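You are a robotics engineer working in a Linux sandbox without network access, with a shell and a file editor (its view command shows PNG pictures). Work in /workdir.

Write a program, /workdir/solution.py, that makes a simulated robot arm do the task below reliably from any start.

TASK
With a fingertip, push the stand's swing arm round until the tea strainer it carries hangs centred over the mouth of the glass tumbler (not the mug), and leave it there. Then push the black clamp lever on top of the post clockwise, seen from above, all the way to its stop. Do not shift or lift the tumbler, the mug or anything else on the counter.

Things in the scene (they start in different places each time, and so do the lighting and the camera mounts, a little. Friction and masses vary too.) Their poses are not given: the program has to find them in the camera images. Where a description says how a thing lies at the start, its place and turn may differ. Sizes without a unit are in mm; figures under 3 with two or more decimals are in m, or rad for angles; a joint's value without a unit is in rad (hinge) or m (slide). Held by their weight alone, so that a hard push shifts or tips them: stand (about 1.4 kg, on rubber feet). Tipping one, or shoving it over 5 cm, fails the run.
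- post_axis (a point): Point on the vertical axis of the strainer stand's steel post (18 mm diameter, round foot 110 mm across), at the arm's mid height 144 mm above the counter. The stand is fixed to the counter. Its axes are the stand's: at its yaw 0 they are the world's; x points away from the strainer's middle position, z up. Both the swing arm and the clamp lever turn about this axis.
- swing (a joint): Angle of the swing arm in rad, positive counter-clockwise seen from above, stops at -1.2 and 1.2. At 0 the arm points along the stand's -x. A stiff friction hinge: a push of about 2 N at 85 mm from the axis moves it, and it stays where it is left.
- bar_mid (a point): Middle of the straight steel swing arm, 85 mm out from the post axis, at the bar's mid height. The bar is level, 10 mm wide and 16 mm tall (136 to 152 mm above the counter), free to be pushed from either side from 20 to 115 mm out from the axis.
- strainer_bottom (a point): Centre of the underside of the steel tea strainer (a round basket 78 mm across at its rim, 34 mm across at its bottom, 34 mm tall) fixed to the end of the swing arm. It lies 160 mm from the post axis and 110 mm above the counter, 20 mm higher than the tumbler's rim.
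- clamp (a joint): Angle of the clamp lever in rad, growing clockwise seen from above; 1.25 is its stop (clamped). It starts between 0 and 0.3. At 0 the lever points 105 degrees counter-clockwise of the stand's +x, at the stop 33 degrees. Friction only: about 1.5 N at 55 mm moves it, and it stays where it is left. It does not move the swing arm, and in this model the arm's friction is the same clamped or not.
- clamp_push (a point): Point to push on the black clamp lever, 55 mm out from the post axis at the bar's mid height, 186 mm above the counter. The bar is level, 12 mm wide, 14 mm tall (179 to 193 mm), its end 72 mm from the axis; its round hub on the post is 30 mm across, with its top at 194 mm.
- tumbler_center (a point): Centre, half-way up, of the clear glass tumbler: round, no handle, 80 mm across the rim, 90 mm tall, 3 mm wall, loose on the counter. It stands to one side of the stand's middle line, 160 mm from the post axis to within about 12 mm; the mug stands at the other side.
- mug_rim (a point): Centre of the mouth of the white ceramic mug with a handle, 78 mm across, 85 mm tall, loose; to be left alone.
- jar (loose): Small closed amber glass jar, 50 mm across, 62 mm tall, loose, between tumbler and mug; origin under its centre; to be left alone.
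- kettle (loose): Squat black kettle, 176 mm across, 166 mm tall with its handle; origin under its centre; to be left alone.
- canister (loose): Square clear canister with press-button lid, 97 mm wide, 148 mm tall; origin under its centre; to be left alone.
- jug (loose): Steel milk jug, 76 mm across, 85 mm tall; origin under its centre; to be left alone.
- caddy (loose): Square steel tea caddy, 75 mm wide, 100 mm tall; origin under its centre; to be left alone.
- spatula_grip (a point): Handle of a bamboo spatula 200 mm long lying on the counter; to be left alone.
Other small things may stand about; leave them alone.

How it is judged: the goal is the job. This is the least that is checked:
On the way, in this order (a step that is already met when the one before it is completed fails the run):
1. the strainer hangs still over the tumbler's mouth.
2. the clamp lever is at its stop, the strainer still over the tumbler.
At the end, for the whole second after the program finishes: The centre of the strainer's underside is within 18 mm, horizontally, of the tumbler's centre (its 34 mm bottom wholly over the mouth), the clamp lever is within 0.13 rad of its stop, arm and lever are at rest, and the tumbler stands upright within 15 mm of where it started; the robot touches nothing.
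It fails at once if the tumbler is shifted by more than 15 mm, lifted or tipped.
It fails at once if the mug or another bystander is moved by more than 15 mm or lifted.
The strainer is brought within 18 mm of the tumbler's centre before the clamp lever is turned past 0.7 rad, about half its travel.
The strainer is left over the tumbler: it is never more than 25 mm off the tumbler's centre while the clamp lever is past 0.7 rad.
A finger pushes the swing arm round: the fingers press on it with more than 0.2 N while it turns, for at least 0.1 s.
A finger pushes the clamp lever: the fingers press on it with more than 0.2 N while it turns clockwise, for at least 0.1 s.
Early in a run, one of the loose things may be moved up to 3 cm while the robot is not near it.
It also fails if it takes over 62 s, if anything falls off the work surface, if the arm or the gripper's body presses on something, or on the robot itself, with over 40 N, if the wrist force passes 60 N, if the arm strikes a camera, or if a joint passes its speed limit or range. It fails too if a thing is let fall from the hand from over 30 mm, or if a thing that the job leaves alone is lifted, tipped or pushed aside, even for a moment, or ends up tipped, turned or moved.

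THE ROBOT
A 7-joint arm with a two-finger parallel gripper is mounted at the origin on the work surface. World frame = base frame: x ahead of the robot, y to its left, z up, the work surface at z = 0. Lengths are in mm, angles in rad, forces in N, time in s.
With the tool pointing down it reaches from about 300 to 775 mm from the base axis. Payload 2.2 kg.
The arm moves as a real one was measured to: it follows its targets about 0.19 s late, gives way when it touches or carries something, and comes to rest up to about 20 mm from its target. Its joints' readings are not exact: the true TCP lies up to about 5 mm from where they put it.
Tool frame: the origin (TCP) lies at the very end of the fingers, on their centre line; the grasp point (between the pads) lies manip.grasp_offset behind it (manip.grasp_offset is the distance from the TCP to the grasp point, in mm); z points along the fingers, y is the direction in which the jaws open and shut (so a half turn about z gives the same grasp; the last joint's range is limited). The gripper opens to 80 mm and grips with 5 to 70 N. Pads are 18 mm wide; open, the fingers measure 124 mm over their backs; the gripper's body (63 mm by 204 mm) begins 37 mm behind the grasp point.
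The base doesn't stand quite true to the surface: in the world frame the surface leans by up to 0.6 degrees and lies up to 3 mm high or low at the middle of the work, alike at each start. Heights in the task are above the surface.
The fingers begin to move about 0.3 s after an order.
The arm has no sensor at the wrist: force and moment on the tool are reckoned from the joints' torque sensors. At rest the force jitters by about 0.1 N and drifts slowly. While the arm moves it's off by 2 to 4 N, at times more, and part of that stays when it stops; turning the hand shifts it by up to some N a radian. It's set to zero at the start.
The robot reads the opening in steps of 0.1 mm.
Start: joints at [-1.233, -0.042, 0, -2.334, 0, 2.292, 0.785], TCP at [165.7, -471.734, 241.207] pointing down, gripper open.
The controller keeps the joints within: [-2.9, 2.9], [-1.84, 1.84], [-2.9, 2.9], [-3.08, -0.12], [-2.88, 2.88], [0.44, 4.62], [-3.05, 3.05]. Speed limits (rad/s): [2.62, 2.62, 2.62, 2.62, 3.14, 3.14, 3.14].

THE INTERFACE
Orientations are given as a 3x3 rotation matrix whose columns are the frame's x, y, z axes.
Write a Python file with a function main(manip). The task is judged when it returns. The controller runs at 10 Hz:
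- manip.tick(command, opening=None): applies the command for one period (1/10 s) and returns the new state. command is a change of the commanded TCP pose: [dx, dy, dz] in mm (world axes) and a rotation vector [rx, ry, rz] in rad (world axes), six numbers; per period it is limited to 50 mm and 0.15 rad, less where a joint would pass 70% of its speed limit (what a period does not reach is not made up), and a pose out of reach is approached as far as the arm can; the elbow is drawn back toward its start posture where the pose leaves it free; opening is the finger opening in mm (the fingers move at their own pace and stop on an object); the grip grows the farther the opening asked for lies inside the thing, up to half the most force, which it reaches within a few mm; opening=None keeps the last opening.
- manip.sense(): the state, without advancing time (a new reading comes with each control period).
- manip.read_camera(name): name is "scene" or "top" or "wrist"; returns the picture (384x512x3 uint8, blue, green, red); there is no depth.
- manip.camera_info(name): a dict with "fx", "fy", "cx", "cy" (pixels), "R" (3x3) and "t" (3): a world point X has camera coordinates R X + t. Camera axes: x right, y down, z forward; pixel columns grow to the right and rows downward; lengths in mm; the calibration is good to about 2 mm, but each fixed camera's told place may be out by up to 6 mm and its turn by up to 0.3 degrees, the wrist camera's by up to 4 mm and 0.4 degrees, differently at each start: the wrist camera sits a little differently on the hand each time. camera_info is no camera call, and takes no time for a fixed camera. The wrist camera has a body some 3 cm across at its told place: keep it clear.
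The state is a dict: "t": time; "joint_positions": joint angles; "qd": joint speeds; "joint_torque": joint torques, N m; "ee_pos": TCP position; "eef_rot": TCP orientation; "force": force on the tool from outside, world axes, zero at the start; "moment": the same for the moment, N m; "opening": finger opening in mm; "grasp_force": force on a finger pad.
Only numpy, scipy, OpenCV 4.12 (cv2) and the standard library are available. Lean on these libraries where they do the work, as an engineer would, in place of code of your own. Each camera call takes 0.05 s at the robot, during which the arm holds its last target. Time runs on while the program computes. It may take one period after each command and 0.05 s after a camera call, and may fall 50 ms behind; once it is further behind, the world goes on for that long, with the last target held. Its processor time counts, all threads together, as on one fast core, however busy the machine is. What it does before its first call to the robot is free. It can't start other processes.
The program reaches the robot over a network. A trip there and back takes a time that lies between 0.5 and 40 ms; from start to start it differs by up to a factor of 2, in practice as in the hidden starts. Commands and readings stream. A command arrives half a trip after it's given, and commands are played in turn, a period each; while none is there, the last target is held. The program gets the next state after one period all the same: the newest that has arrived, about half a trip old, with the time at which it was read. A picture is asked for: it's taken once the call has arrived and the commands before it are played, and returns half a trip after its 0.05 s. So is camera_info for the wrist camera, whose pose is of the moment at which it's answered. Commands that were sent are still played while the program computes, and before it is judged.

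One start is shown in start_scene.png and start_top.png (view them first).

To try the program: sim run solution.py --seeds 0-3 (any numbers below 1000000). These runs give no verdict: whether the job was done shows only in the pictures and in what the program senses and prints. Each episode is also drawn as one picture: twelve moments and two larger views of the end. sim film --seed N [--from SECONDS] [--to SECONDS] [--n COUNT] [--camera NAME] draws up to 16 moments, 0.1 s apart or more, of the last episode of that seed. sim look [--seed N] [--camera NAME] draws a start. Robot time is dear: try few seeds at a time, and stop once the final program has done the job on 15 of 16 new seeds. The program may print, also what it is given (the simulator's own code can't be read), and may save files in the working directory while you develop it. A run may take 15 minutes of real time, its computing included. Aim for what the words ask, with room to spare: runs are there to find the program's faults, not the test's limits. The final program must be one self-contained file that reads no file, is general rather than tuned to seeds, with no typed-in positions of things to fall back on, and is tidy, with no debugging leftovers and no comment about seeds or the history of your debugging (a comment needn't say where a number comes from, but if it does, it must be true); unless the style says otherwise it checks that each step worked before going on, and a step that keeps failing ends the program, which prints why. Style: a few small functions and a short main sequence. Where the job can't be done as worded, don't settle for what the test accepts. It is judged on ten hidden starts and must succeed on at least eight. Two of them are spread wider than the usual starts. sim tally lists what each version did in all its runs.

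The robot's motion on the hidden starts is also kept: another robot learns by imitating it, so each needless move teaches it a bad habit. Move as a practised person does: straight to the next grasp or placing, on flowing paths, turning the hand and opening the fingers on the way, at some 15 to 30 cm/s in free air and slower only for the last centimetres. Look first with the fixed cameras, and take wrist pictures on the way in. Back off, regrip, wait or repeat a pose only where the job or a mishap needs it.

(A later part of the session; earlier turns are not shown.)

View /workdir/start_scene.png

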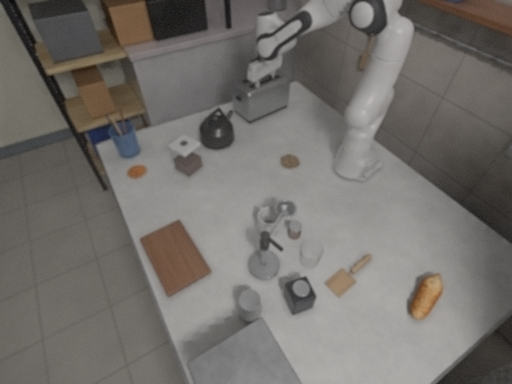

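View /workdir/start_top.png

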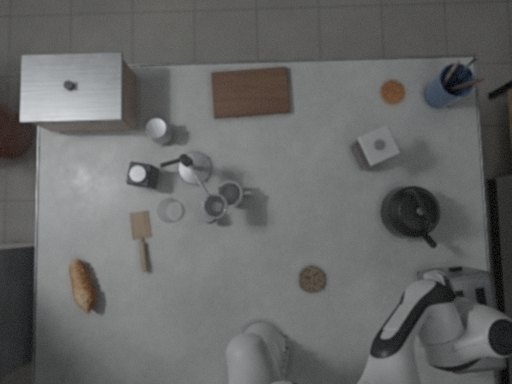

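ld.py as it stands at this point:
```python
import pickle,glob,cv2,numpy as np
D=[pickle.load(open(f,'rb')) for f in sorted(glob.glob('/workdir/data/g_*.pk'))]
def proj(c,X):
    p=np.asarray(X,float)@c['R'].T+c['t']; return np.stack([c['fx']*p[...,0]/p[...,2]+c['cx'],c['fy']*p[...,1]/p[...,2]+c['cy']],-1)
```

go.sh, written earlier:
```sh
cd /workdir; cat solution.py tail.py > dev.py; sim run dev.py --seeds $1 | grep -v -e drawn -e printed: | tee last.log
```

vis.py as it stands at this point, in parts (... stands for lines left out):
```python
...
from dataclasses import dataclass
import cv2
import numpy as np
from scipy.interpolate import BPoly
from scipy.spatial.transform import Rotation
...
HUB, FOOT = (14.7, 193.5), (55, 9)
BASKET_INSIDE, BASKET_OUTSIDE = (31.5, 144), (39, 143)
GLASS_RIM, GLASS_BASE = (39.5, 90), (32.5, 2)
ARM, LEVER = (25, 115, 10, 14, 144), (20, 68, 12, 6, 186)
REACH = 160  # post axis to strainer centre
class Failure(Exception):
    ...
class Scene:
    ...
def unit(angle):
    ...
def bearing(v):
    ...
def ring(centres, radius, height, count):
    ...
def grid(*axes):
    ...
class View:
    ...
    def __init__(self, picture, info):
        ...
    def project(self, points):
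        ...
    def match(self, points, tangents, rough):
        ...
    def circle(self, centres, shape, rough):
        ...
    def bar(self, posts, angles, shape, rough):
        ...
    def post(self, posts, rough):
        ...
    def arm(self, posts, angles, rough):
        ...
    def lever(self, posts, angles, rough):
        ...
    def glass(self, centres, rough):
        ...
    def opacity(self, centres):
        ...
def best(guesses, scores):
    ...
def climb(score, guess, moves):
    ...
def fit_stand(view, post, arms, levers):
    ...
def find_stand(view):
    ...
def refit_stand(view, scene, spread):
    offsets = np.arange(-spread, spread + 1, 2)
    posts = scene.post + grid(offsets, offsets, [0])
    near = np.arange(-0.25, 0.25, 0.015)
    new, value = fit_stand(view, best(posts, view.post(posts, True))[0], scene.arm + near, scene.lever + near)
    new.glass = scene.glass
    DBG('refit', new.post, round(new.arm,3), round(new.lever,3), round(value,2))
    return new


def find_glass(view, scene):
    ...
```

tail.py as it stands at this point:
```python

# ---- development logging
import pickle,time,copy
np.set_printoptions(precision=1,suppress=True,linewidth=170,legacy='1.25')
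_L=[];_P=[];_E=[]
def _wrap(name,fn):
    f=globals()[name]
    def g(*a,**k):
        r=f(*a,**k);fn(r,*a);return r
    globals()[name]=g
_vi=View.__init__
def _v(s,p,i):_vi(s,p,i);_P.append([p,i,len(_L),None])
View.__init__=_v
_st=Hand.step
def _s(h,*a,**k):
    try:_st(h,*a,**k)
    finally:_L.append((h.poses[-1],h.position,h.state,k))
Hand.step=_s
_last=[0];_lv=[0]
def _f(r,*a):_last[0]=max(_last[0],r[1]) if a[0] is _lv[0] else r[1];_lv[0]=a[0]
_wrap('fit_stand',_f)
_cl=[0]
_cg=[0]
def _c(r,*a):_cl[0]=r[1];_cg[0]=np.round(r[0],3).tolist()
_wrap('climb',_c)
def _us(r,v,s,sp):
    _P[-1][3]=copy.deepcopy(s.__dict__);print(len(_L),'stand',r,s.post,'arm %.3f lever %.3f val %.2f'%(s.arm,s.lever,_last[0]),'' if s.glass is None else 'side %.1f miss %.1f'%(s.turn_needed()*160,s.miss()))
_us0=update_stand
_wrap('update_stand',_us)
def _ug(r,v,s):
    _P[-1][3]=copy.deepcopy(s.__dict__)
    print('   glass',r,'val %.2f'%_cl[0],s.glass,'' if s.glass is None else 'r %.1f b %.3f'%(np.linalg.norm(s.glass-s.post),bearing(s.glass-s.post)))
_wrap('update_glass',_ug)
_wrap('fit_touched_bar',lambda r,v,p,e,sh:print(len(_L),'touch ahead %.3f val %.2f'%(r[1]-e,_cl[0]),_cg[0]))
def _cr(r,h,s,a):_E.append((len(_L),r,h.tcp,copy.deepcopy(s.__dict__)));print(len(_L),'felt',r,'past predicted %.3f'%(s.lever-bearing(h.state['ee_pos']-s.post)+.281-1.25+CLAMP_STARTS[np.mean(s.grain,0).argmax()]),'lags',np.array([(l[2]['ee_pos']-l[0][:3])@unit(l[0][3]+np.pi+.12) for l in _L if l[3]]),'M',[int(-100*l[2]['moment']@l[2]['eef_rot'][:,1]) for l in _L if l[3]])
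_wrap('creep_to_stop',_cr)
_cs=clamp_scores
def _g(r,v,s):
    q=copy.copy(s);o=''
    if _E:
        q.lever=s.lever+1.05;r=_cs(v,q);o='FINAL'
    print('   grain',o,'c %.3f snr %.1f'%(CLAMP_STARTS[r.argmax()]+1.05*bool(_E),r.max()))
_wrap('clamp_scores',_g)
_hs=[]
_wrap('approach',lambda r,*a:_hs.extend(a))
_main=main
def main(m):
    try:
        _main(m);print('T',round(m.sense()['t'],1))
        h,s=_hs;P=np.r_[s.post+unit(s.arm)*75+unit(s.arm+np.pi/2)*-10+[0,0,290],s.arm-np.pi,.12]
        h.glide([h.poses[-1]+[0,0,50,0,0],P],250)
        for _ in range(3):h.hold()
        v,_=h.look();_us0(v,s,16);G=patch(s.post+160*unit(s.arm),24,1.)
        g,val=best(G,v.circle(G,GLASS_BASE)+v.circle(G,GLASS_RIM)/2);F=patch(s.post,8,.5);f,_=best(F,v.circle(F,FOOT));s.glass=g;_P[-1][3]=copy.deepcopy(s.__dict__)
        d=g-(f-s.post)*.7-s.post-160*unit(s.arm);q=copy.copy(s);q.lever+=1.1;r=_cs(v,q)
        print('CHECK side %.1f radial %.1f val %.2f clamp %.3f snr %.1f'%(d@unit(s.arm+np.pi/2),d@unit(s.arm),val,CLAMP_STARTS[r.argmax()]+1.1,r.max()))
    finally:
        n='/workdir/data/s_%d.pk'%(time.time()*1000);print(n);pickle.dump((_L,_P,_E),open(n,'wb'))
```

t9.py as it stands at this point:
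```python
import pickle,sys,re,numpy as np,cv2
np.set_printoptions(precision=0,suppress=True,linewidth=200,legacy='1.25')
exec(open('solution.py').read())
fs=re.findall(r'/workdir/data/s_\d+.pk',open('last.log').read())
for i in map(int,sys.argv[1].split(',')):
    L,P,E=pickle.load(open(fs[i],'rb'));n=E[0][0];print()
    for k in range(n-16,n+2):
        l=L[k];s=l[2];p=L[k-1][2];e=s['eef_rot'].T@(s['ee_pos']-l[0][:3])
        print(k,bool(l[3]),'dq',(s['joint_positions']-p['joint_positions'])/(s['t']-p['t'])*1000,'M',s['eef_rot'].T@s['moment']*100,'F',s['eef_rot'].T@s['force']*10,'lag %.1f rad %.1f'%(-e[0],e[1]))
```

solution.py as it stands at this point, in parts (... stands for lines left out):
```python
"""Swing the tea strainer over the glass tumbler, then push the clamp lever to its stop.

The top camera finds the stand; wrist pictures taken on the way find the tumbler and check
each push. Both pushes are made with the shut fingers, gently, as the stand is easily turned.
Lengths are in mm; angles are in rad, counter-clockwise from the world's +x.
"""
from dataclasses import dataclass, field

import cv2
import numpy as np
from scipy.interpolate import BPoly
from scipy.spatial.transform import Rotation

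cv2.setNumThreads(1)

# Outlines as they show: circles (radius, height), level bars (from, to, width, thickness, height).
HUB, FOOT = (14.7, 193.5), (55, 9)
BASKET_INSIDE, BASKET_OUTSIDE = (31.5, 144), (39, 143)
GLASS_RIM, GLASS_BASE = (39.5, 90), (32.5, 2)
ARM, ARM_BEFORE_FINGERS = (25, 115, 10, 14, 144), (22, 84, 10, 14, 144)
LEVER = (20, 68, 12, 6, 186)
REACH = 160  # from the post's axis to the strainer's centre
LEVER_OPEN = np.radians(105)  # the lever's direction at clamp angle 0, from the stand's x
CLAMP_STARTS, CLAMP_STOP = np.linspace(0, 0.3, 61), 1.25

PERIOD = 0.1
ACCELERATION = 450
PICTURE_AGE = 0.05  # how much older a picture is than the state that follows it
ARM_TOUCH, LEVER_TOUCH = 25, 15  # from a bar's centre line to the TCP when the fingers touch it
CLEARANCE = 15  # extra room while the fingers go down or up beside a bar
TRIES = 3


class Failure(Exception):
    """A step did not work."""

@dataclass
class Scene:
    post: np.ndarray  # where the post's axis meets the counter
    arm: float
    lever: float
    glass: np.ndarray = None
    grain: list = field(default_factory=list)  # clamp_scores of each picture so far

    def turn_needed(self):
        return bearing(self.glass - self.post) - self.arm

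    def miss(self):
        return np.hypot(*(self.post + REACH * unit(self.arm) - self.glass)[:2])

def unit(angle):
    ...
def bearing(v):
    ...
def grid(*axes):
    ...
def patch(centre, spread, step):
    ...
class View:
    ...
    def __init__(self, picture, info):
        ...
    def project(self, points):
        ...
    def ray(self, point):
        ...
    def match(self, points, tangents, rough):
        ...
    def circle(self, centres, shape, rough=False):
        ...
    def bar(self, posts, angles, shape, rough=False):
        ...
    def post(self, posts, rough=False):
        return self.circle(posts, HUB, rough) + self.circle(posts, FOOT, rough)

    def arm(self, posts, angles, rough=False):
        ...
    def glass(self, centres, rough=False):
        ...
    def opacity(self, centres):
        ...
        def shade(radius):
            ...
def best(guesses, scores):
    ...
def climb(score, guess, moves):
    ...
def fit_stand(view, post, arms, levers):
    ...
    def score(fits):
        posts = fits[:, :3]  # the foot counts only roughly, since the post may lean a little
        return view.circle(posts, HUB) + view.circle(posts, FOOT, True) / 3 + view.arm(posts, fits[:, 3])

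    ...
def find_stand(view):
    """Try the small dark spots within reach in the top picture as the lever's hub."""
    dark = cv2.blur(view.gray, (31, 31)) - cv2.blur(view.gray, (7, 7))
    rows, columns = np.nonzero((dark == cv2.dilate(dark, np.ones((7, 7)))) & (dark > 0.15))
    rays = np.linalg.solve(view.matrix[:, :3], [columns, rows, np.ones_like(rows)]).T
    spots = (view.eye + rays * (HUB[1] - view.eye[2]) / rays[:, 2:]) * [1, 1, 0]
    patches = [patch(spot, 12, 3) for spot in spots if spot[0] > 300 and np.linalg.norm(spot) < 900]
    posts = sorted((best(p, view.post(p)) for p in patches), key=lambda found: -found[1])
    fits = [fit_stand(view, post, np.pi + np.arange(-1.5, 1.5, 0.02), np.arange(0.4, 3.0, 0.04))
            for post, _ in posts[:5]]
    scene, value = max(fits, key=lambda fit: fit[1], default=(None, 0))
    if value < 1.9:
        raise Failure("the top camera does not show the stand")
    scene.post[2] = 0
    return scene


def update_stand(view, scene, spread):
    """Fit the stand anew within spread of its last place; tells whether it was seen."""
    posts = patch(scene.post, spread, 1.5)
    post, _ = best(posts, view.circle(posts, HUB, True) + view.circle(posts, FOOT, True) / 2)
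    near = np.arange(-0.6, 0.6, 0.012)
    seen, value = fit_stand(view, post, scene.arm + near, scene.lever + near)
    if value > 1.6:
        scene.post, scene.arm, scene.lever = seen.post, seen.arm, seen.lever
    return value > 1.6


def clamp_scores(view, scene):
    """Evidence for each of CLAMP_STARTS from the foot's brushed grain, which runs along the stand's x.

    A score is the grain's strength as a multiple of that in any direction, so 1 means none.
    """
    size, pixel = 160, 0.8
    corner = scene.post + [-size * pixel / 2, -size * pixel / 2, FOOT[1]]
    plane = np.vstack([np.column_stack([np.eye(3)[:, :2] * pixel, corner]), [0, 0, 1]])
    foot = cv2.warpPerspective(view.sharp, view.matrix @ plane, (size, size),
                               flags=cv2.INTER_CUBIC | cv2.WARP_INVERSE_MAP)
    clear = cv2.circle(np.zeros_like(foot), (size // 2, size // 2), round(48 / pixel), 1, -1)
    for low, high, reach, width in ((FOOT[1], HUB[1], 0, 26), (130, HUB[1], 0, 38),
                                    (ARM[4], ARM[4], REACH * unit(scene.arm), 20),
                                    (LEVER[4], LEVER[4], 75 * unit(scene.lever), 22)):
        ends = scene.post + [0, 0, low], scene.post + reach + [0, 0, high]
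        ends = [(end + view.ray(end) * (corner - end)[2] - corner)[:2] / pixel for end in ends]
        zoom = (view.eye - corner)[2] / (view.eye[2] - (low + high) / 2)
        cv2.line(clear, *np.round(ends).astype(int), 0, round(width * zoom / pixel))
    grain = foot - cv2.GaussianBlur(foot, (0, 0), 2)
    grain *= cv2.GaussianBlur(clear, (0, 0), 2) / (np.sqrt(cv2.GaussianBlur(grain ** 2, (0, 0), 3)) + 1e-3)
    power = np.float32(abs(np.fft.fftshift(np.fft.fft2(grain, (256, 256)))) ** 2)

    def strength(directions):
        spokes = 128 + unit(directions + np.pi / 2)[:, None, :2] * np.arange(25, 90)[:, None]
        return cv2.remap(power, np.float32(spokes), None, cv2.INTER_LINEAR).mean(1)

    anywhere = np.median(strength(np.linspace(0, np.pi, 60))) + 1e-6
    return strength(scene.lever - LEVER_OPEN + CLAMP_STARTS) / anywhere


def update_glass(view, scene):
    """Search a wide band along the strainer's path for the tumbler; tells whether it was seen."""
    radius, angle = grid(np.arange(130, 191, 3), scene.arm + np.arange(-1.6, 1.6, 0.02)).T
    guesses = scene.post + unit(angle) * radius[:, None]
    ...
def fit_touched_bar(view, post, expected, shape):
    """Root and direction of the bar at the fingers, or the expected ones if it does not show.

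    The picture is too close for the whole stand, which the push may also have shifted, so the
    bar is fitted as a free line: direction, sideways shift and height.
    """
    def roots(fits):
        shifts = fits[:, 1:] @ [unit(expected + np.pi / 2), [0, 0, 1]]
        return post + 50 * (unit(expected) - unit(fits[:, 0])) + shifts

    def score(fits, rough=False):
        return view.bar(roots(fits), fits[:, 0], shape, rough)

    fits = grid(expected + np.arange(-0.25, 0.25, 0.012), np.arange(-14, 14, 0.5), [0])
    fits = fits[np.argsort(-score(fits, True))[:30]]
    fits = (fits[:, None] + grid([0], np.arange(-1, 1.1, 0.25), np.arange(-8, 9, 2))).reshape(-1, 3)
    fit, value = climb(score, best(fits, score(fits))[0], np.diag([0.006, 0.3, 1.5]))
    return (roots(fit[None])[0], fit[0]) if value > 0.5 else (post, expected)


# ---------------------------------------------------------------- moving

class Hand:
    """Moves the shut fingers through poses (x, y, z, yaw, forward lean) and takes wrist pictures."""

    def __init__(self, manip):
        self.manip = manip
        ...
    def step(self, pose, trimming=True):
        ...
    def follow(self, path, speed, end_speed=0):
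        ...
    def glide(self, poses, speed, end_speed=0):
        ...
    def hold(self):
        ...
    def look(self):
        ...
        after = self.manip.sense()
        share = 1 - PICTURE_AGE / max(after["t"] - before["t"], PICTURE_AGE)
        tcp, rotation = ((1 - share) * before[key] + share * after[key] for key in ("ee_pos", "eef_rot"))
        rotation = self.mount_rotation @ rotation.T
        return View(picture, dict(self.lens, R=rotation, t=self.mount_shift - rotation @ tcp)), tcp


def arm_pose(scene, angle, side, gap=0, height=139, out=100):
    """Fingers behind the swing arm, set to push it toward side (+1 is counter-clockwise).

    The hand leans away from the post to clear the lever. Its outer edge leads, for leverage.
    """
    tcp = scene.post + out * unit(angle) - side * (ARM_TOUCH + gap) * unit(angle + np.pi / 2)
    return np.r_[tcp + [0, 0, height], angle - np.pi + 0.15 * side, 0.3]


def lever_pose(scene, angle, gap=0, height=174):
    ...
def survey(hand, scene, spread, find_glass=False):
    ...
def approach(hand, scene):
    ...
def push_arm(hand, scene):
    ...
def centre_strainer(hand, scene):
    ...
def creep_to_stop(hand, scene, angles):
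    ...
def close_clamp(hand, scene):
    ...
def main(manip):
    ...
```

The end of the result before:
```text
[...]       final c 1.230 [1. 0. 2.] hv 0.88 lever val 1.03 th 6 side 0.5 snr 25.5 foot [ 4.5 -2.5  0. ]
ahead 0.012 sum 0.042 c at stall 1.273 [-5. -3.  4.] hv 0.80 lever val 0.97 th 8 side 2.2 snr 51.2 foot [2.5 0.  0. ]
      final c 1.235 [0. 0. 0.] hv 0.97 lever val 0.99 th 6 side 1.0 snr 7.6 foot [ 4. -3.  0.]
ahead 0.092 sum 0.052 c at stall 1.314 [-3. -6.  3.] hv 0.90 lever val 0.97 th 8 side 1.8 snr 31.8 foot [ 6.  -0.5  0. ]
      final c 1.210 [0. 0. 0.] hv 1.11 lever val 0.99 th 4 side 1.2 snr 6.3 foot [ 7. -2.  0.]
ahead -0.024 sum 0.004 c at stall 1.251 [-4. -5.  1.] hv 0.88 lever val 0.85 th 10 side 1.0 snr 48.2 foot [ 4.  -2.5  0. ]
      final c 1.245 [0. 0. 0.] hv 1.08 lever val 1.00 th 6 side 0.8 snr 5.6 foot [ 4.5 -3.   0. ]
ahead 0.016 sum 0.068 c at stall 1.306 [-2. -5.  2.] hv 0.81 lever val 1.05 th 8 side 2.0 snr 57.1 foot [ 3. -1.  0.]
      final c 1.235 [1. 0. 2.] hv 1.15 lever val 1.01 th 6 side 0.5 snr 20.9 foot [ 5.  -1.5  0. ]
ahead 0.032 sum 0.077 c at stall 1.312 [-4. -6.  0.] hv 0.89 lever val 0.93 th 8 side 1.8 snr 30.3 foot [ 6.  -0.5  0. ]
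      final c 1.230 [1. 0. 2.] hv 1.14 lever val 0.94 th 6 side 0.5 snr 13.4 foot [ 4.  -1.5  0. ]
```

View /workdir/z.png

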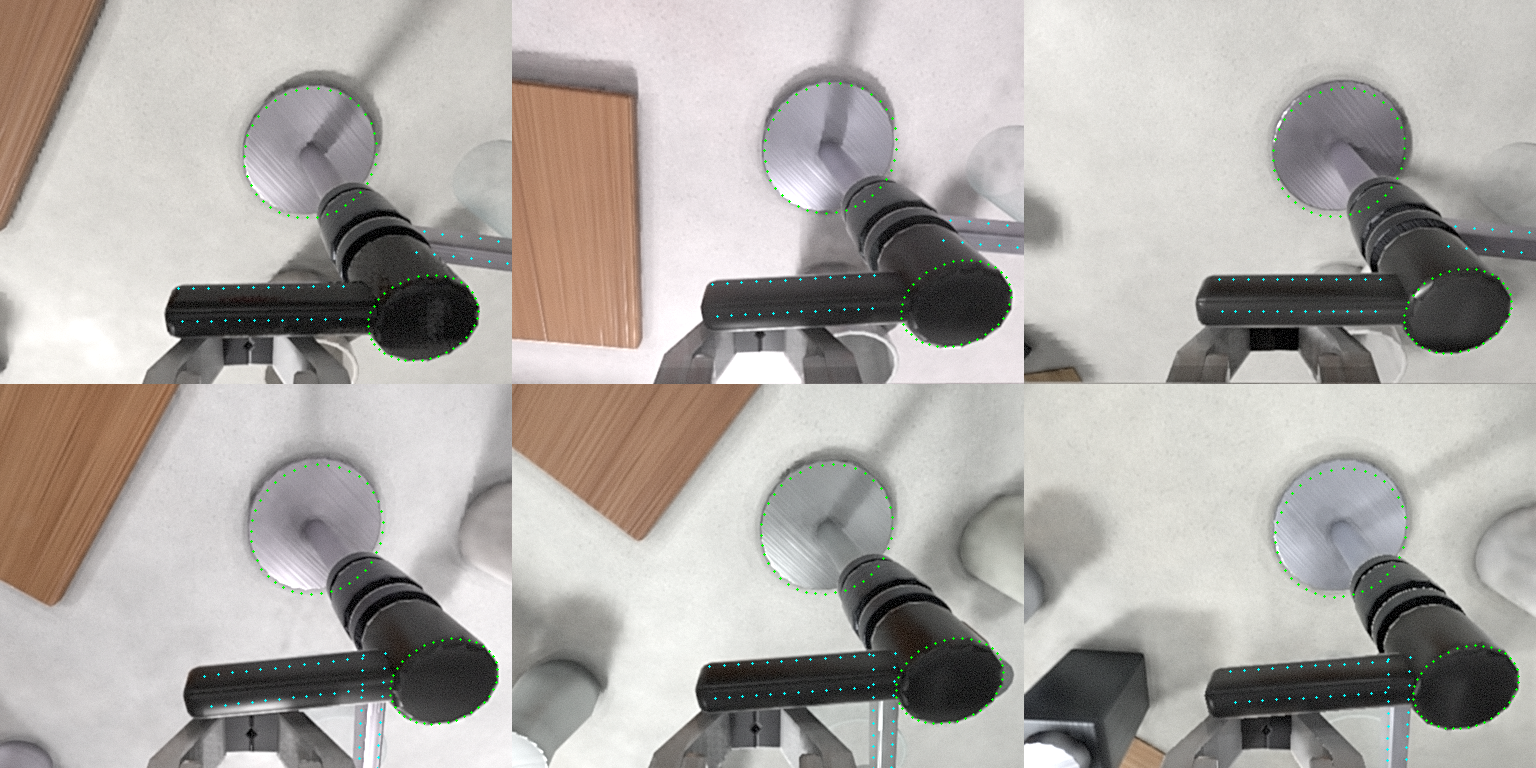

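```bash
cd /workdir; cat >> t13.py <<'E'
print()
for f,k in zip(fs,(-1,-1,-6,-1,-1,-1)):
    L,P,E=pickle.load(open(f,'rb'));n,felt,tcp,s=E[0];s=Scene(**s);p=[q for q in P if q[2]<n][-1];v=View(p[0],p[1])
    e=bearing(tcp-s.post)-.281;h,a,c,t=wide(v,s,e)
    Rm=np.array([[-2.42836931e-04,-9.28826037e-01,-3.70516038e-01],[9.99999809e-01,-1.50310308e-05,-6.17721364e-04],[5.68186448e-04,-3.70516117e-01,9.28825863e-01]])
    Rp=p[1]['R'].T@Rm.T;out=[]
    for corner in ([0,0,0],[9,-14,-12],[9,-18,-15]):
        b0=bearing(tcp+Rp@corner-h)
        out.append(' '.join('%.3f'%(c+b0-bearing(L[j][2]['ee_pos']+L[j][2]['eef_rot']@corner-h)) for j in (n+k-1,n+k)))
    print(round(c,3),' | '.join(out))
E
python3 t13.py | tail -6
```

```text
0.995 1.266 1.278 | 1.252 1.265 | 1.251 1.265
0.975 1.237 1.253 | 1.235 1.253 | 1.237 1.254
1.03 1.274 1.290 | 1.264 1.281 | 1.263 1.281
0.94 1.218 1.224 | 1.215 1.223 | 1.216 1.224
0.995 1.271 1.286 | 1.263 1.280 | 1.264 1.282
0.935 1.271 1.277 | 1.266 1.275 | 1.268 1.277
```

```bash
cd /workdir; python3 - <<'E'
s=open('solution.py').read()
s=s.replace("LEVER = (20, 68, 12, 6, 186)","LEVER = (22, 68, 12, 7, 187)")
s=s.replace("CLAMP_STARTS, CLAMP_STOP = np.linspace(0, 0.3, 61), 1.25","CLAMP_START, CLAMP_STOP = (0, 0.3), 1.25")
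s=s.replace("    grain: list = field(default_factory=list)  # clamp_scores of each picture so far\n","").replace("import dataclass, field","import dataclass")
s=s.replace("""        posts = fits[:, :3]  # the foot counts only roughly, since the post may lean a little
        return view.circle(posts, HUB) + view.circle(posts, FOOT, True) / 3 + view.arm(posts, fits[:, 3])
""","""        return view.post(fits[:, :3]) + view.arm(fits[:, :3], fits[:, 3]) - 0.004 * (fits[:, 2] - post[2]) ** 2
""")
s=s.replace("""        return self.circle(posts, HUB, rough) + self.circle(posts, FOOT, rough)
""","""        \"\"\"The foot counts only roughly, since the post may lean a little.\"\"\"
        return self.circle(posts, HUB, rough) + self.circle(posts, FOOT, True) / 2
""")
s=s.replace("view.circle(posts, HUB, True) + view.circle(posts, FOOT, True) / 2)\n    near","view.post(posts, True))\n    near")
s=s.replace("for post, _ in posts[:5]]","for post, _ in posts[:6]]")
s=s.replace('''def clamp_scores(view, scene):
    """Evidence for each of CLAMP_STARTS from the foot's brushed grain, which runs along the stand's x.

    A score is the grain's strength as a multiple of that in any direction, so 1 means none.
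    """''','''def read_clamp(view, scene, least, most):
    """The clamp angle between least and most, or None if the picture does not tell.

    It is read against the brushed grain of the stand's foot, which runs along the stand's x.
    """''')
s=s.replace('''    anywhere = np.median(strength(np.linspace(0, np.pi, 60))) + 1e-6
    return strength(scene.lever - LEVER_OPEN + CLAMP_STARTS) / anywhere
''','''    clamps = np.arange(least, most, 0.005)
    clamp, peak = best(clamps, strength(scene.lever - LEVER_OPEN + clamps))
    return clamp if peak > 3 * np.median(strength(np.linspace(0, np.pi, 60))) else None
''')
s=s.replace("""    return (roots(fit[None])[0], fit[0]) if value > 0.5 else (post, expected)
""","""    return (roots(fit[None])[0], fit[0]) if value > 0.5 else (post, expected)


def fit_touched_lever(view, scene, expected):
    \"\"\"Update post and lever from a picture taken while the fingers push the lever.\"\"\"
    posts = np.vstack([patch(scene.post + [0, 0, z], 12, 1.5) for z in range(-6, 9, 2)])
    posts = posts[np.argsort(-view.post(posts, True))[:50]]
    post, value = climb(view.post, best(posts, view.post(posts))[0], np.eye(3) * 0.6)
    _, scene.lever = fit_touched_bar(view, post if value > 0.5 else scene.post, expected, LEVER)
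""")
s=s.replace('''    """Update post and lever from a picture taken while the fingers push the lever."""''','''    """The stand as seen in a picture taken while the fingers push the lever."""''')
s=s.replace("""    _, scene.lever = fit_touched_bar(view, post if value > 0.5 else scene.post, expected, LEVER)
""","""    post = post if value > 0.5 else scene.post
    return Scene(post, scene.arm, fit_touched_bar(view, post, expected, LEVER)[1])
""")
a=s.index("def arm_pose(")
s=s[:a]+'''def arm_pose(scene, angle, side, gap=0, height=139, out=ARM_OUT):
    """Fingers behind the swing arm, set to push it toward side (+1 is counter-clockwise).

    The hand leans away from the post to clear the lever. Its outer edge leads, for leverage.
    """
    tcp = scene.post + out * unit(angle) - side * (ARM_TOUCH + gap) * unit(angle + np.pi / 2)
    return np.r_[tcp + [0, 0, height], angle - np.pi + 0.15 * side, 0.3]


def arm_at(scene, tcp, side):
    """Where the swing arm would point if the fingers touched it."""
    return bearing(tcp - scene.post) + side * np.arctan2(ARM_TOUCH, ARM_OUT)


def lever_pose(scene, angle, gap=0, height=174):
    """Upright fingers behind the clamp lever, their outer edge leading."""
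    tcp = scene.post + LEVER_OUT * unit(angle) + (LEVER_TOUCH + gap) * unit(angle + np.pi / 2)
    return np.r_[tcp + [0, 0, height], angle - np.pi / 2 - 0.12, 0]


def lever_at(scene, tcp):
    """Where the lever would point if the fingers touched it."""
    return bearing(tcp - scene.post) - np.arctan2(LEVER_TOUCH, LEVER_OUT)


# ---------------------------------------------------------------- the job

def survey(hand, scene, spread, find_glass=False):
    """Update the scene from a wrist picture, taking another if it shows too little."""
    for _ in range(TRIES):
        view, _ = hand.look()
        if update_stand(view, scene, spread):
            if find_glass:
                update_glass(view, scene)
            if scene.glass is not None:
                return view
        hand.hold()
        spread = 40
    raise Failure("the wrist camera does not show the stand and the tumbler")


def approach(hand, scene):
    """Sweep in above the swing arm, from where the wrist camera sees the stand and both cups."""
    over = arm_pose(scene, scene.arm, 0, height=290, out=120)
    midway = (hand.poses[-1] + over) / 2
    midway[2] = over[2] + 40
    hand.glide([midway, over], 290, 70)
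    survey(hand, scene, 40, find_glass=True)


def push_arm(hand, scene):
    """Go down beside the swing arm, push it round to the tumbler, rise and look at the result."""
    side = np.sign(scene.turn_needed())
    hand.glide([arm_pose(scene, scene.arm, side, CLEARANCE, height, 94) for height in (240, 200)], 180, 90)
    survey(hand, scene, 12, find_glass=True)
    turn = side * scene.turn_needed()
    if turn < 0:
        return
    beside = arm_pose(scene, scene.arm, side, CLEARANCE)
    hand.glide([beside + [0, 0, 30, 0, 0], beside, arm_pose(scene, scene.arm, side, CLEARANCE - 5)], 130, 40)
    hand.glide([arm_pose(scene, scene.arm, side)], 45, 45)
    goal, nearly = scene.arm + side * turn, scene.arm + side * max(turn - 0.12, 0)
    hand.follow([arm_pose(scene, a, side) for a in np.linspace(scene.arm, nearly, 30)], 70, 30)

    # A picture tells how far the arm really has to go; the last bit goes by the fingers' place.
    view, tcp = hand.look()
    root, angle = fit_touched_bar(view, scene.post, arm_at(scene, tcp, side), ARM_BEFORE_FINGERS)
    end = arm_at(scene, tcp, side) + bearing(scene.glass - root) - angle
    for angle in nearly + side * np.arange(0.022, 0.45, 0.022):
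        if side * (end - arm_at(scene, hand.state["ee_pos"], side)) < COAST:
            break
        hand.step(arm_pose(scene, angle, side), trimming=False)

    end = arm_at(scene, hand.state["ee_pos"], side)
    hand.step(arm_pose(scene, end, side, 4), trimming=False)
    hand.glide([arm_pose(scene, end, side, CLEARANCE, 143), arm_pose(scene, end, side, CLEARANCE, 225, 85)], 170, 70)
    scene.arm = goal
    survey(hand, scene, 16)


def centre_strainer(hand, scene):
    for _ in range(TRIES):
        push_arm(hand, scene)
        if abs(scene.turn_needed()) * REACH < 8:
            return
    if scene.miss() > 15:
        raise Failure(f"the strainer is still {scene.miss():.0f} mm from the tumbler's centre")


def creep_to_stop(hand, scene, start, limit):
    """Push the lever slowly until the stop is felt or limit is reached; tells whether it was felt.

    The whole stand turns under little more force than the lever needs, so the stop is faint:
    the hand drops back about 1 mm from its target just as the moment on it steps up. Friction
    in the robot's joints can mimic either sign alone.
    """
    lags, moments = [], []
    for angle in np.arange(start - 0.025, limit - 0.25, -0.025):
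        hand.step(lever_pose(scene, angle), trimming=False)
        state = hand.state
        lags.append((state["ee_pos"] - hand.poses[-1][:3]) @ unit(angle + np.pi / 2))
        moments.append(-state["moment"] @ state["eef_rot"][:, 1])
        if len(lags) > 4:
            stall = lags[-1] - lags[-3] - max(lags[-3] - lags[-5], 0) / 2
            if stall > 0.45 and moments[-1] - np.mean(moments[-4:-2]) > 0.09:
                return True
        if lever_at(scene, state["ee_pos"]) < limit:
            break
    return False


def push_lever(hand, scene, clamp_range):
    """Push the lever briskly to just short of its stop, feel for the stop, and rise clear.

    clamp_range is what is known of the present clamp angle. Tells whether the stop was felt.
    """
    def sweep(start, end, speed, end_speed):
        if end < start:
            hand.follow([lever_pose(scene, a) for a in np.linspace(start, end, 30)], speed, end_speed)
        return min(start, end)

    latest, earliest = scene.lever - CLAMP_STOP + np.array(clamp_range)
    hand.glide([lever_pose(scene, scene.lever, CLEARANCE, 225), lever_pose(scene, scene.lever, CLEARANCE),
                lever_pose(scene, scene.lever, CLEARANCE - 5)], 160, 40)
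    hand.glide([lever_pose(scene, scene.lever)], 50, 50)
    angle = sweep(scene.lever, earliest + 0.22, 110, 50)
    if angle < scene.lever - 0.3:
        view, tcp = hand.look()
        seen = fit_touched_lever(view, scene, lever_at(scene, tcp))
        clamp = read_clamp(view, seen, *(np.add(clamp_range, (-0.08, 0.08)) + scene.lever - seen.lever))
        if clamp is not None:
            latest = earliest = lever_at(scene, tcp) - (CLAMP_STOP - clamp)
    angle = sweep(angle, earliest + 0.15, 80, 30)
    felt = creep_to_stop(hand, scene, angle, latest - 0.035)

    scene.lever = lever_at(scene, hand.state["ee_pos"])
    hand.step(lever_pose(scene, scene.lever, 5), trimming=False)
    hand.glide([lever_pose(scene, scene.lever, CLEARANCE, height) for height in (180, 250)], 160)
    hand.hold()
    return felt


def close_clamp(hand, scene):
    clamp_range = CLAMP_START
    for _ in range(TRIES):
        post, between = scene.post, scene.arm - scene.lever
        felt = push_lever(hand, scene, clamp_range)
        view = survey(hand, scene, 16)
        scene.glass = scene.glass + scene.post - post  # turning the hand shifts all it sees by some mm
        clamp_range = np.add(clamp_range, scene.arm - scene.lever - between)
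        clamp = read_clamp(view, scene, *(clamp_range + (-0.08, 0.08)))
        if clamp is not None:
            clamp_range = (clamp, clamp + 0.02)
        if clamp_range[1 if felt else 0] > CLAMP_STOP - 0.07:
            return
    raise Failure("the clamp lever does not reach its stop")


'''+s[s.index("def main("):]
s=s.replace("ARM_TOUCH, LEVER_TOUCH","ARM_OUT, LEVER_OUT = 100, 52  # how far along each bar the TCP pushes\nARM_TOUCH, LEVER_TOUCH",1).replace("TRIES = 3","COAST = 0.022  # the turn the swing arm still gets once a slow push is called off\nTRIES = 3")
open('solution.py','w').write(s)
t=open('tail.py').read()
a=t.index("_cs=clamp_scores");b=t.index("_hs=[]")
t=t[:a]+"_rc=read_clamp\n_wrap('read_clamp',lambda r,v,s,a,b:print('   clamp',r if r is None else round(r,3),'range %.2f %.2f'%(a,b)))\n"+t[b:]
a=t.index("def _cr(");b=t.index("_wrap('creep_to_stop'")
t=t[:a]+"def _cr(r,h,s,a,lim):_E.append((len(_L),r));S=[l for l in _L if l[3]][-7:];print(len(_L),'felt',r,'at %.3f'%(1.285+lim-lever_at(s,h.state['ee_pos'])),'lags',np.array([(l[2]['ee_pos']-l[0][:3])@unit(l[0][3]+np.pi+.12) for l in S]),'M',[int(-100*l[2]['moment']@l[2]['eef_rot'][:,1]) for l in S])\n"+t[b:]
t=t.replace(";q=copy.copy(s);q.lever+=1.1;r=_cs(v,q)","").replace(" clamp %.3f snr %.1f'","'").replace(",CLAMP_STARTS[r.argmax()]+1.1,r.max()))","))")
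open('tail.py','w').write(t)
E
cat > t14.py <<'E'
import pickle,glob,numpy as np
exec(open('solution.py').read())
from ld import D
_f=fit_stand
def fit_stand(*a):
    r=_f(*a);V.append(r);return r
T=[(d['top'][k],d['top_i']) for d in D for k in range(3)]+[pickle.load(open(f,'rb'))[:2] for f in glob.glob('data/h_*')]
A=[];
for p,i in T:
    V=[];s=find_stand(View(p,i));k=[v[0] is s for v in V].index(True)
    A.append((V[k][1],max(v[1] for v in V if np.hypot(*(v[0].post-s.post)[:2])>10),k))
A=np.array(A);print(A.min(0),A.max(0))
E
python3 t14.py; bash go.sh 3,5,7,8,9,10 
```

```text
[2.51239918 1.13593471 0.        ] [3.21138917 1.70418581 2.        ]
seed 3: ran (14.48 s, 0.06 s of it while the program computed)
  peaks (forces smoothed over 0.04 s; joint_speed as a share of its limit): {'wrist_N': 4.01, 'joint_speed': 0.71}
    23 stand True [585.3 -80.3  -0.8] arm 3.001 lever 1.374 val 3.38 
       glass True val 0.79 [ 443.4 -164.    -0.8] r 164.7 b 3.675
    30 stand True [585.6 -79.8  -0.5] arm 2.999 lever 1.380 val 2.55 side 108.3 miss 108.1
       glass True val 0.67 [ 443.5 -162.4   -0.5] r 164.4 b 3.668
    49 touch ahead 0.011 val 0.86 [3.47, 0.75, -4.0]
    64 stand True [583.2 -80.3  -4.5] arm 3.678 lever 1.461 val 2.63 side -0.9 miss 2.2
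    85 touch ahead -0.052 val 0.93 [0.785, -0.35, 0.0]
       clamp 0.886 range 0.60 1.06
    97 felt True at 1.291 lags [2.  2.  2.  2.  2.  2.2 3.3] M [40, 36, 38, 35, 38, 57, 51]
    107 stand True [580.7 -83.1  -6.2] arm 3.647 lever 0.423 val 2.54 side 3.1 miss 3.4
       clamp 1.216 range 0.93 1.39
    clamped, with the strainer 5 mm from the tumbler's centre
    T 11.3
    CHECK side 4.6 radial 5.3 val 0.37
    /workdir/data/s_1799220716758.pk
seed 5: ran (13.99 s, 0.14 s of it while the program computed)
  peaks (forces smoothed over 0.04 s; joint_speed as a share of its limit): {'wrist_N': 2.23, 'joint_speed': 0.71}
    24 stand True [598.1  22.3  -3.8] arm 3.714 lever 2.044 val 3.18 
       glass True val 0.60 [ 524.1 -118.6   -3.8] r 159.1 b 4.229
    31 stand True [599.8  24.3  -7.5] arm 3.722 lever 2.050 val 2.94 side 80.6 miss 80.1
       glass True val 0.43 [ 525.  -118.6   -7.5] r 161.3 b 4.230
    47 touch ahead 0.055 val 1.00 [4.063, 1.225, -2.375]
    59 stand True [596.7  26.3  -7.8] arm 4.277 lever 2.050 val 2.33 side -3.8 miss 4.1
    80 touch ahead -0.088 val 0.81 [1.343, -3.75, 0.0]
       clamp 0.922 range 0.63 1.09
    91 felt False at 1.291 lags [0.9 1.3 1.4 1.4 1.4 1.4 1.3] M [46, 38, 47, 44, 39, 47, 45]
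    101 stand True [595.   18.6  -8.8] arm 4.268 lever 1.005 val 2.59 side -4.2 miss 7.3
       clamp 1.296 range 0.96 1.42
    clamped, with the strainer 3 mm from the tumbler's centre
    T 10.8
    CHECK side -7.3 radial -2.4 val 0.48
    /workdir/data/s_1799220715761.pk
seed 7: ran (15.39 s, 0.12 s of it while the program computed)
  peaks (forces smoothed over 0.04 s; joint_speed as a share of its limit): {'wrist_N': 2.22, 'joint_speed': 0.62}
    26 stand True [654.2  29.9  -1.5] arm 3.469 lever 1.678 val 2.96 
       glass True val 0.72 [526.5 126.8  -1.5] r 160.3 b 2.493
    34 stand True [653.5  33.7  -2.5] arm 3.480 lever 1.687 val 2.30 side -155.3 miss 148.1
       glass True val 0.49 [525.7 129.2  -2.5] r 159.6 b 2.500
    58 touch ahead 0.061 val 1.09 [2.782, -2.475, -2.375]
    77 stand True [656.9  34.3  -1.5] arm 2.509 lever 1.690 val 3.03 side 1.1 miss 2.2
    97 touch ahead -0.037 val 1.00 [1.054, 0.15, 0.0]
       clamp 0.821 range 0.56 1.02
    111 felt False at 1.307 lags [4.3 4.7 4.8 4.7 4.6 4.5 4.5] M [45, 42, 39, 28, 23, 17, 11]
    121 stand True [653.6  27.6  -6.8] arm 2.498 lever 0.629 val 3.21 side -4.5 miss 5.7
       clamp 1.231 range 0.97 1.43
    clamped, with the strainer 3 mm from the tumbler's centre
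    T 12.7
    CHECK side -2.1 radial 3.4 val 0.46
    /workdir/data/s_1799220716807.pk
seed 8: ran (14.82 s, 0.09 s of it while the program computed)
  peaks (forces smoothed over 0.04 s; joint_speed as a share of its limit): {'wrist_N': 3.09, 'joint_speed': 0.62}
    26 stand True [583.8 110.   -2.2] arm 3.589 lever 2.030 val 3.29 
       glass True val 0.61 [439.6 153.6  -2.2] r 150.7 b 2.848
    33 stand True [582.9 113.   -4. ] arm 3.596 lever 2.039 val 2.81 side -116.9 miss 110.9
       glass True val 0.64 [436.3 158.4  -4. ] r 153.4 b 2.841
    54 touch ahead 0.059 val 0.88 [3.047, -4.875, -5.5]
    71 stand True [584.2 115.9  -2.5] arm 2.873 lever 2.039 val 2.94 side -1.7 miss 6.4
    91 touch ahead -0.028 val 0.97 [1.402, -2.0, 2.0]
       clamp 0.822 range 0.56 1.02
    105 felt False at 1.309 lags [3.2 3.7 4.1 4.3 4.3 4.3 4.2] M [23, 22, 27, 26, 23, 26, 29]
    115 stand True [582.8 109.   -6.8] arm 2.859 lever 0.973 val 3.11 side -6.9 miss 8.7
       clamp 1.233 range 0.97 1.43
    clamped, with the strainer 6 mm from the tumbler's centre
    T 12.1
    CHECK side -5.4 radial -2.8 val 0.46
    /workdir/data/s_1799220720376.pk
seed 9: ran (15.02 s, 0.08 s of it while the program computed)
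  peaks (forces smoothed over 0.04 s; joint_speed as a share of its limit): {'wrist_N': 2.98, 'joint_speed': 0.63}
    20 stand True [ 562.4 -202.3   -2. ] arm 2.939 lever 1.404 val 3.55 
       glass True val 0.78 [486.  -59.2  -2. ] r 162.2 b 2.061
    28 stand True [ 562.1 -198.3   -3. ] arm 2.949 lever 1.416 val 2.73 side -140.4 miss 135.3
       glass True val 0.53 [484.8 -55.7  -3. ] r 162.2 b 2.068
    51 touch ahead 0.074 val 1.09 [2.344, -0.925, -2.0]
    70 stand True [ 562.6 -197.3   -2.8] arm 2.063 lever 1.416 val 3.03 side 1.6 miss 2.3
    91 touch ahead -0.025 val 0.80 [0.782, 2.65, -2.0]
       clamp 0.729 range 0.55 1.01
    107 felt False at 1.299 lags [4.3 4.7 4.9 4.9 4.8 4.7 4.9] M [6, 8, 11, 10, 9, 9, 41]
    117 stand True [ 556.6 -201.5   -7.5] arm 2.044 lever 0.255 val 3.08 side -2.5 miss 3.5
       clamp 1.242 range 1.06 1.52
    clamped, with the strainer 5 mm from the tumbler's centre
    T 12.3
    CHECK side 2.5 radial 5.6 val 0.40
    /workdir/data/s_1799220742814.pk
seed 10: ran (14.84 s, 0.06 s of it while the program computed)
  peaks (forces smoothed over 0.04 s; joint_speed as a share of its limit): {'wrist_N': 2.56, 'joint_speed': 0.69}
    24 stand True [651.8 -69.7  -4.2] arm 3.131 lever 1.616 val 3.57 
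       glass True val 0.65 [ 517.6 -143.3   -4.2] r 153.0 b 3.643
    32 stand True [652.5 -70.4  -6.5] arm 3.128 lever 1.628 val 3.06 side 81.5 miss 79.2
       glass True val 0.57 [ 517.3 -143.5   -6.5] r 153.8 b 3.637
    48 touch ahead 0.008 val 0.93 [3.461, 0.7, -1.875]
    63 stand True [650.9 -72.2  -7. ] arm 3.639 lever 1.631 val 3.03 side -1.1 miss 8.6
    84 touch ahead -0.020 val 0.99 [0.991, 2.5, -2.0]
       clamp 0.675 range 0.56 1.02
    100 felt False at 1.288 lags [2.4 2.5 2.6 2.7 2.7 2.9 3.9] M [1, 0, -4, -4, -8, -15, 1]
    110 stand True [652.3 -73.2  -7.2] arm 3.619 lever 0.426 val 2.58 side 0.4 miss 7.8
       clamp 1.226 range 1.11 1.57
    clamped, with the strainer 9 mm from the tumbler's centre
    T 11.7
    CHECK side 1.7 radial -4.2 val 0.39
    /workdir/data/s_1799220738186.pk
6 run
```

```bash
cd /workdir; cat > t15.py <<'E'
import pickle,sys,re,numpy as np
from scipy.spatial.transform import Rotation as Ro
np.set_printoptions(precision=2,suppress=True,linewidth=200,legacy='1.25')
fs=re.findall(r'/workdir/data/s_\d+.pk',open('last.log').read())
for f in fs:
    L,P,E=pickle.load(open(f,'rb'));L=L[:P[-2][2]];q=np.array([l[2]['qd'] for l in L]);k=abs(q/[2.62,2.62,2.62,2.62,3.14,3.14,3.14]).max(1).argmax()
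    p=L[-1];R=Ro.from_euler("xyz",[np.pi,-p[0][4],p[0][3]]).as_matrix();print(k,q[k],Ro.from_matrix(R@p[2]['eef_rot'].T).as_rotvec(),p[1]-p[0][:3],p[2]['joint_positions'])
L,P,E=pickle.load(open(fs[int(sys.argv[1])],'rb'))
for k in range(1,P[-2][2]):
    a,b=L[k-1][2],L[k][2];print(k,'%.2f'%b['t'],b['ee_pos'].round(),'v %3d'%(np.linalg.norm(b['ee_pos']-a['ee_pos'])/(b['t']-a['t'])),'yaw %.2f'%L[k][0][3],'*'*any(p[2]==k for p in P))
E
python3 t15.py 1
```

```text
68 [ 0.02  0.26  0.29  0.29 -0.95 -0.15  2.22] [ 0.02  0.02 -0.03] [-0.23  4.99  6.39] [-0.05  0.29  0.01 -1.88 -0.02  2.19  1.98]
63 [ 0.29  0.02  0.15  0.   -0.87  0.07  2.24] [ 0.01  0.02 -0.03] [-2.41  4.95  6.49] [ 0.16  0.25 -0.02 -1.95 -0.01  2.22  1.53]
80 [-0.3   0.18  0.24  0.3   0.91 -0.15 -1.94] [ 0.    0.01 -0.01] [-1.91  0.66  6.16] [ 0.21  0.51 -0.1  -1.54  0.05  2.06  1.97]
74 [ 0.07  0.19 -0.02  0.33  0.99 -0.33 -1.94] [-0.    0.01 -0.01] [-2.19  0.45  6.94] [ 0.39  0.29 -0.11 -1.88  0.04  2.18  1.8 ]
74 [-0.05  0.16 -0.02  0.19  0.83 -0.   -1.97] [ 0.01  0.01 -0.  ] [-1.76  0.81  7.06] [-0.16  0.32 -0.1  -1.84  0.04  2.16  1.96]
66 [ 0.42  0.19 -0.13  0.35 -1.04 -0.36  2.18] [ 0.01  0.02 -0.02] [0.28 4.27 6.29] [ 0.01  0.51 -0.05 -1.56  0.02  2.08  2.01]
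1 0.42 [ 166. -471.  238.] v   1 yaw -1.19 
2 0.53 [ 168. -471.  238.] v  19 yaw -1.15 
3 0.62 [ 173. -468.  238.] v  61 yaw -1.09 
4 0.72 [ 182. -461.  240.] v 116 yaw -1.02 
5 0.82 [ 194. -449.  245.] v 172 yaw -0.93 
6 0.93 [ 209. -433.  251.] v 229 yaw -0.84 
7 1.02 [ 226. -412.  259.] v 280 yaw -0.74 
8 1.12 [ 244. -389.  268.] v 309 yaw -0.65 
9 1.23 [ 262. -364.  276.] v 315 yaw -0.55 
10 1.32 [ 279. -339.  282.] v 309 yaw -0.46 
11 1.43 [ 296. -314.  288.] v 302 yaw -0.36 
12 1.52 [ 311. -290.  293.] v 297 yaw -0.27 
13 1.62 [ 327. -265.  296.] v 295 yaw -0.17 
14 1.73 [ 343. -240.  299.] v 294 yaw -0.07 
15 1.82 [ 359. -216.  302.] v 291 yaw 0.02 
16 1.93 [ 375. -192.  304.] v 289 yaw 0.12 
17 2.02 [ 390. -168.  305.] v 285 yaw 0.22 
18 2.12 [ 404. -143.  305.] v 280 yaw 0.31 
19 2.23 [ 418. -119.  303.] v 275 yaw 0.39 
20 2.33 [431. -97. 301.] v 265 yaw 0.46 
21 2.42 [445. -77. 299.] v 238 yaw 0.51 
22 2.52 [457. -61. 296.] v 202 yaw 0.55 
23 2.62 [467. -49. 293.] v 161 yaw 0.56 
24 2.81 [479. -38. 289.] v  89 yaw 0.58 *
25 2.91 [482. -37. 286.] v  38 yaw 0.62 
26 3.01 [484. -33. 281.] v  69 yaw 0.65 
27 3.11 [488. -25. 273.] v 124 yaw 0.68 
28 3.21 [492. -15. 260.] v 166 yaw 0.71 
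29 3.31 [495.  -5. 245.] v 186 yaw 0.72 
30 3.41 [498.   2. 227.] v 188 yaw 0.72 
31 3.58 [500.   6. 201.] v 153 yaw 0.73 *
32 3.68 [500.   6. 192.] v  89 yaw 0.73 
33 3.78 [500.   5. 184.] v  81 yaw 0.73 
34 3.88 [499.   4. 174.] v 101 yaw 0.73 
35 3.98 [498.   3. 162.] v 119 yaw 0.73 
36 4.08 [497.   2. 149.] v 125 yaw 0.73 
37 4.18 [495.   0. 138.] v 116 yaw 0.73 
38 4.28 [494.  -1. 130.] v  79 yaw 0.73 
39 4.38 [495.  -3. 128.] v  34 yaw 0.73 
40 4.48 [497.  -5. 128.] v  23 yaw 0.79 
41 4.58 [498.  -7. 129.] v  25 yaw 0.85 
42 4.68 [501. -10. 129.] v  41 yaw 0.91 
43 4.78 [503. -15. 130.] v  58 yaw 0.96 
44 4.88 [507. -22. 131.] v  72 yaw 1.02 
45 4.98 [511. -28. 132.] v  76 yaw 1.08 
46 5.08 [515. -34. 132.] v  72 yaw 1.12 
47 5.27 [522. -42. 132.] v  61 yaw 1.14 *
48 5.37 [525. -44. 132.] v  35 yaw 1.16 
49 5.47 [527. -46. 132.] v  22 yaw 1.18 
50 5.57 [528. -47. 132.] v  17 yaw 1.21 
51 5.67 [529. -49. 132.] v  18 yaw 1.18 
52 5.77 [530. -50. 132.] v  13 yaw 1.18 
53 5.87 [530. -49. 132.] v   3 yaw 1.18 
54 5.97 [530. -49. 133.] v  18 yaw 1.18 
55 6.07 [530. -47. 140.] v  72 yaw 1.18 
56 6.17 [530. -44. 154.] v 138 yaw 1.18 
57 6.27 [531. -41. 172.] v 186 yaw 1.18 
58 6.37 [531. -37. 191.] v 194 yaw 1.18 
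59 6.54 [531. -32. 214.] v 135 yaw 1.09 *
60 6.64 [531. -31. 219.] v  47 yaw 0.96 
61 6.74 [531. -25. 219.] v  56 yaw 0.84 
62 6.84 [533. -13. 219.] v 124 yaw 0.71 
63 6.94 [534.   4. 218.] v 169 yaw 0.59 
64 7.04 [532.  21. 215.] v 169 yaw 0.47 
65 7.14 [533.  35. 210.] v 155 yaw 0.40 
66 7.24 [535.  48. 201.] v 154 yaw 0.37 
67 7.34 [538.  57. 190.] v 151 yaw 0.36 
68 7.44 [542.  61. 178.] v 130 yaw 0.36 
69 7.54 [546.  62. 169.] v  96 yaw 0.36 
70 7.64 [552.  62. 165.] v  73 yaw 0.36 
71 7.74 [558.  62. 164.] v  58 yaw 0.28 
72 7.84 [560.  63. 163.] v  32 yaw 0.19 
73 7.94 [563.  66. 164.] v  31 yaw 0.10 
74 8.04 [566.  68. 164.] v  38 yaw 0.01 
75 8.14 [570.  70. 164.] v  44 yaw -0.09 
76 8.24 [574.  72. 164.] v  47 yaw -0.18 
77 8.34 [579.  74. 164.] v  48 yaw -0.27 
78 8.44 [583.  75. 164.] v  49 yaw -0.35 
79 8.54 [588.  76. 165.] v  48 yaw -0.37 
80 8.72 [595.  77. 165.] v  37 yaw -0.43 *
81 8.82 [597.  77. 165.] v  19 yaw -0.44 
82 8.93 [599.  77. 165.] v  17 yaw -0.46 
83 9.03 [600.  78. 165.] v  15 yaw -0.49 
84 9.12 [601.  78. 166.] v  13 yaw -0.51 
85 9.22 [602.  79. 166.] v  11 yaw -0.54 
86 9.32 [603.  79. 166.] v  12 yaw -0.56 
87 9.43 [605.  79. 166.] v  13 yaw -0.59 
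88 9.53 [606.  78. 166.] v  13 yaw -0.61 
89 9.62 [607.  78. 166.] v  13 yaw -0.64 
90 9.72 [609.  78. 166.] v  13 yaw -0.66 
91 9.82 [610.  78. 166.] v  12 yaw -0.63 
92 9.93 [610.  78. 166.] v   7 yaw -0.63 
93 10.03 [610.  80. 166.] v  17 yaw -0.63 
94 10.12 [610.  82. 167.] v  28 yaw -0.63 
95 10.22 [609.  84. 174.] v  70 yaw -0.63 
96 10.32 [608.  86. 188.] v 134 yaw -0.63 
97 10.43 [608.  86. 205.] v 175 yaw -0.63 
98 10.53 [607.  86. 222.] v 171 yaw -0.63 
99 10.62 [605.  86. 235.] v 129 yaw -0.63 
100 10.72 [603.  86. 243.] v  76 yaw -0.63
```

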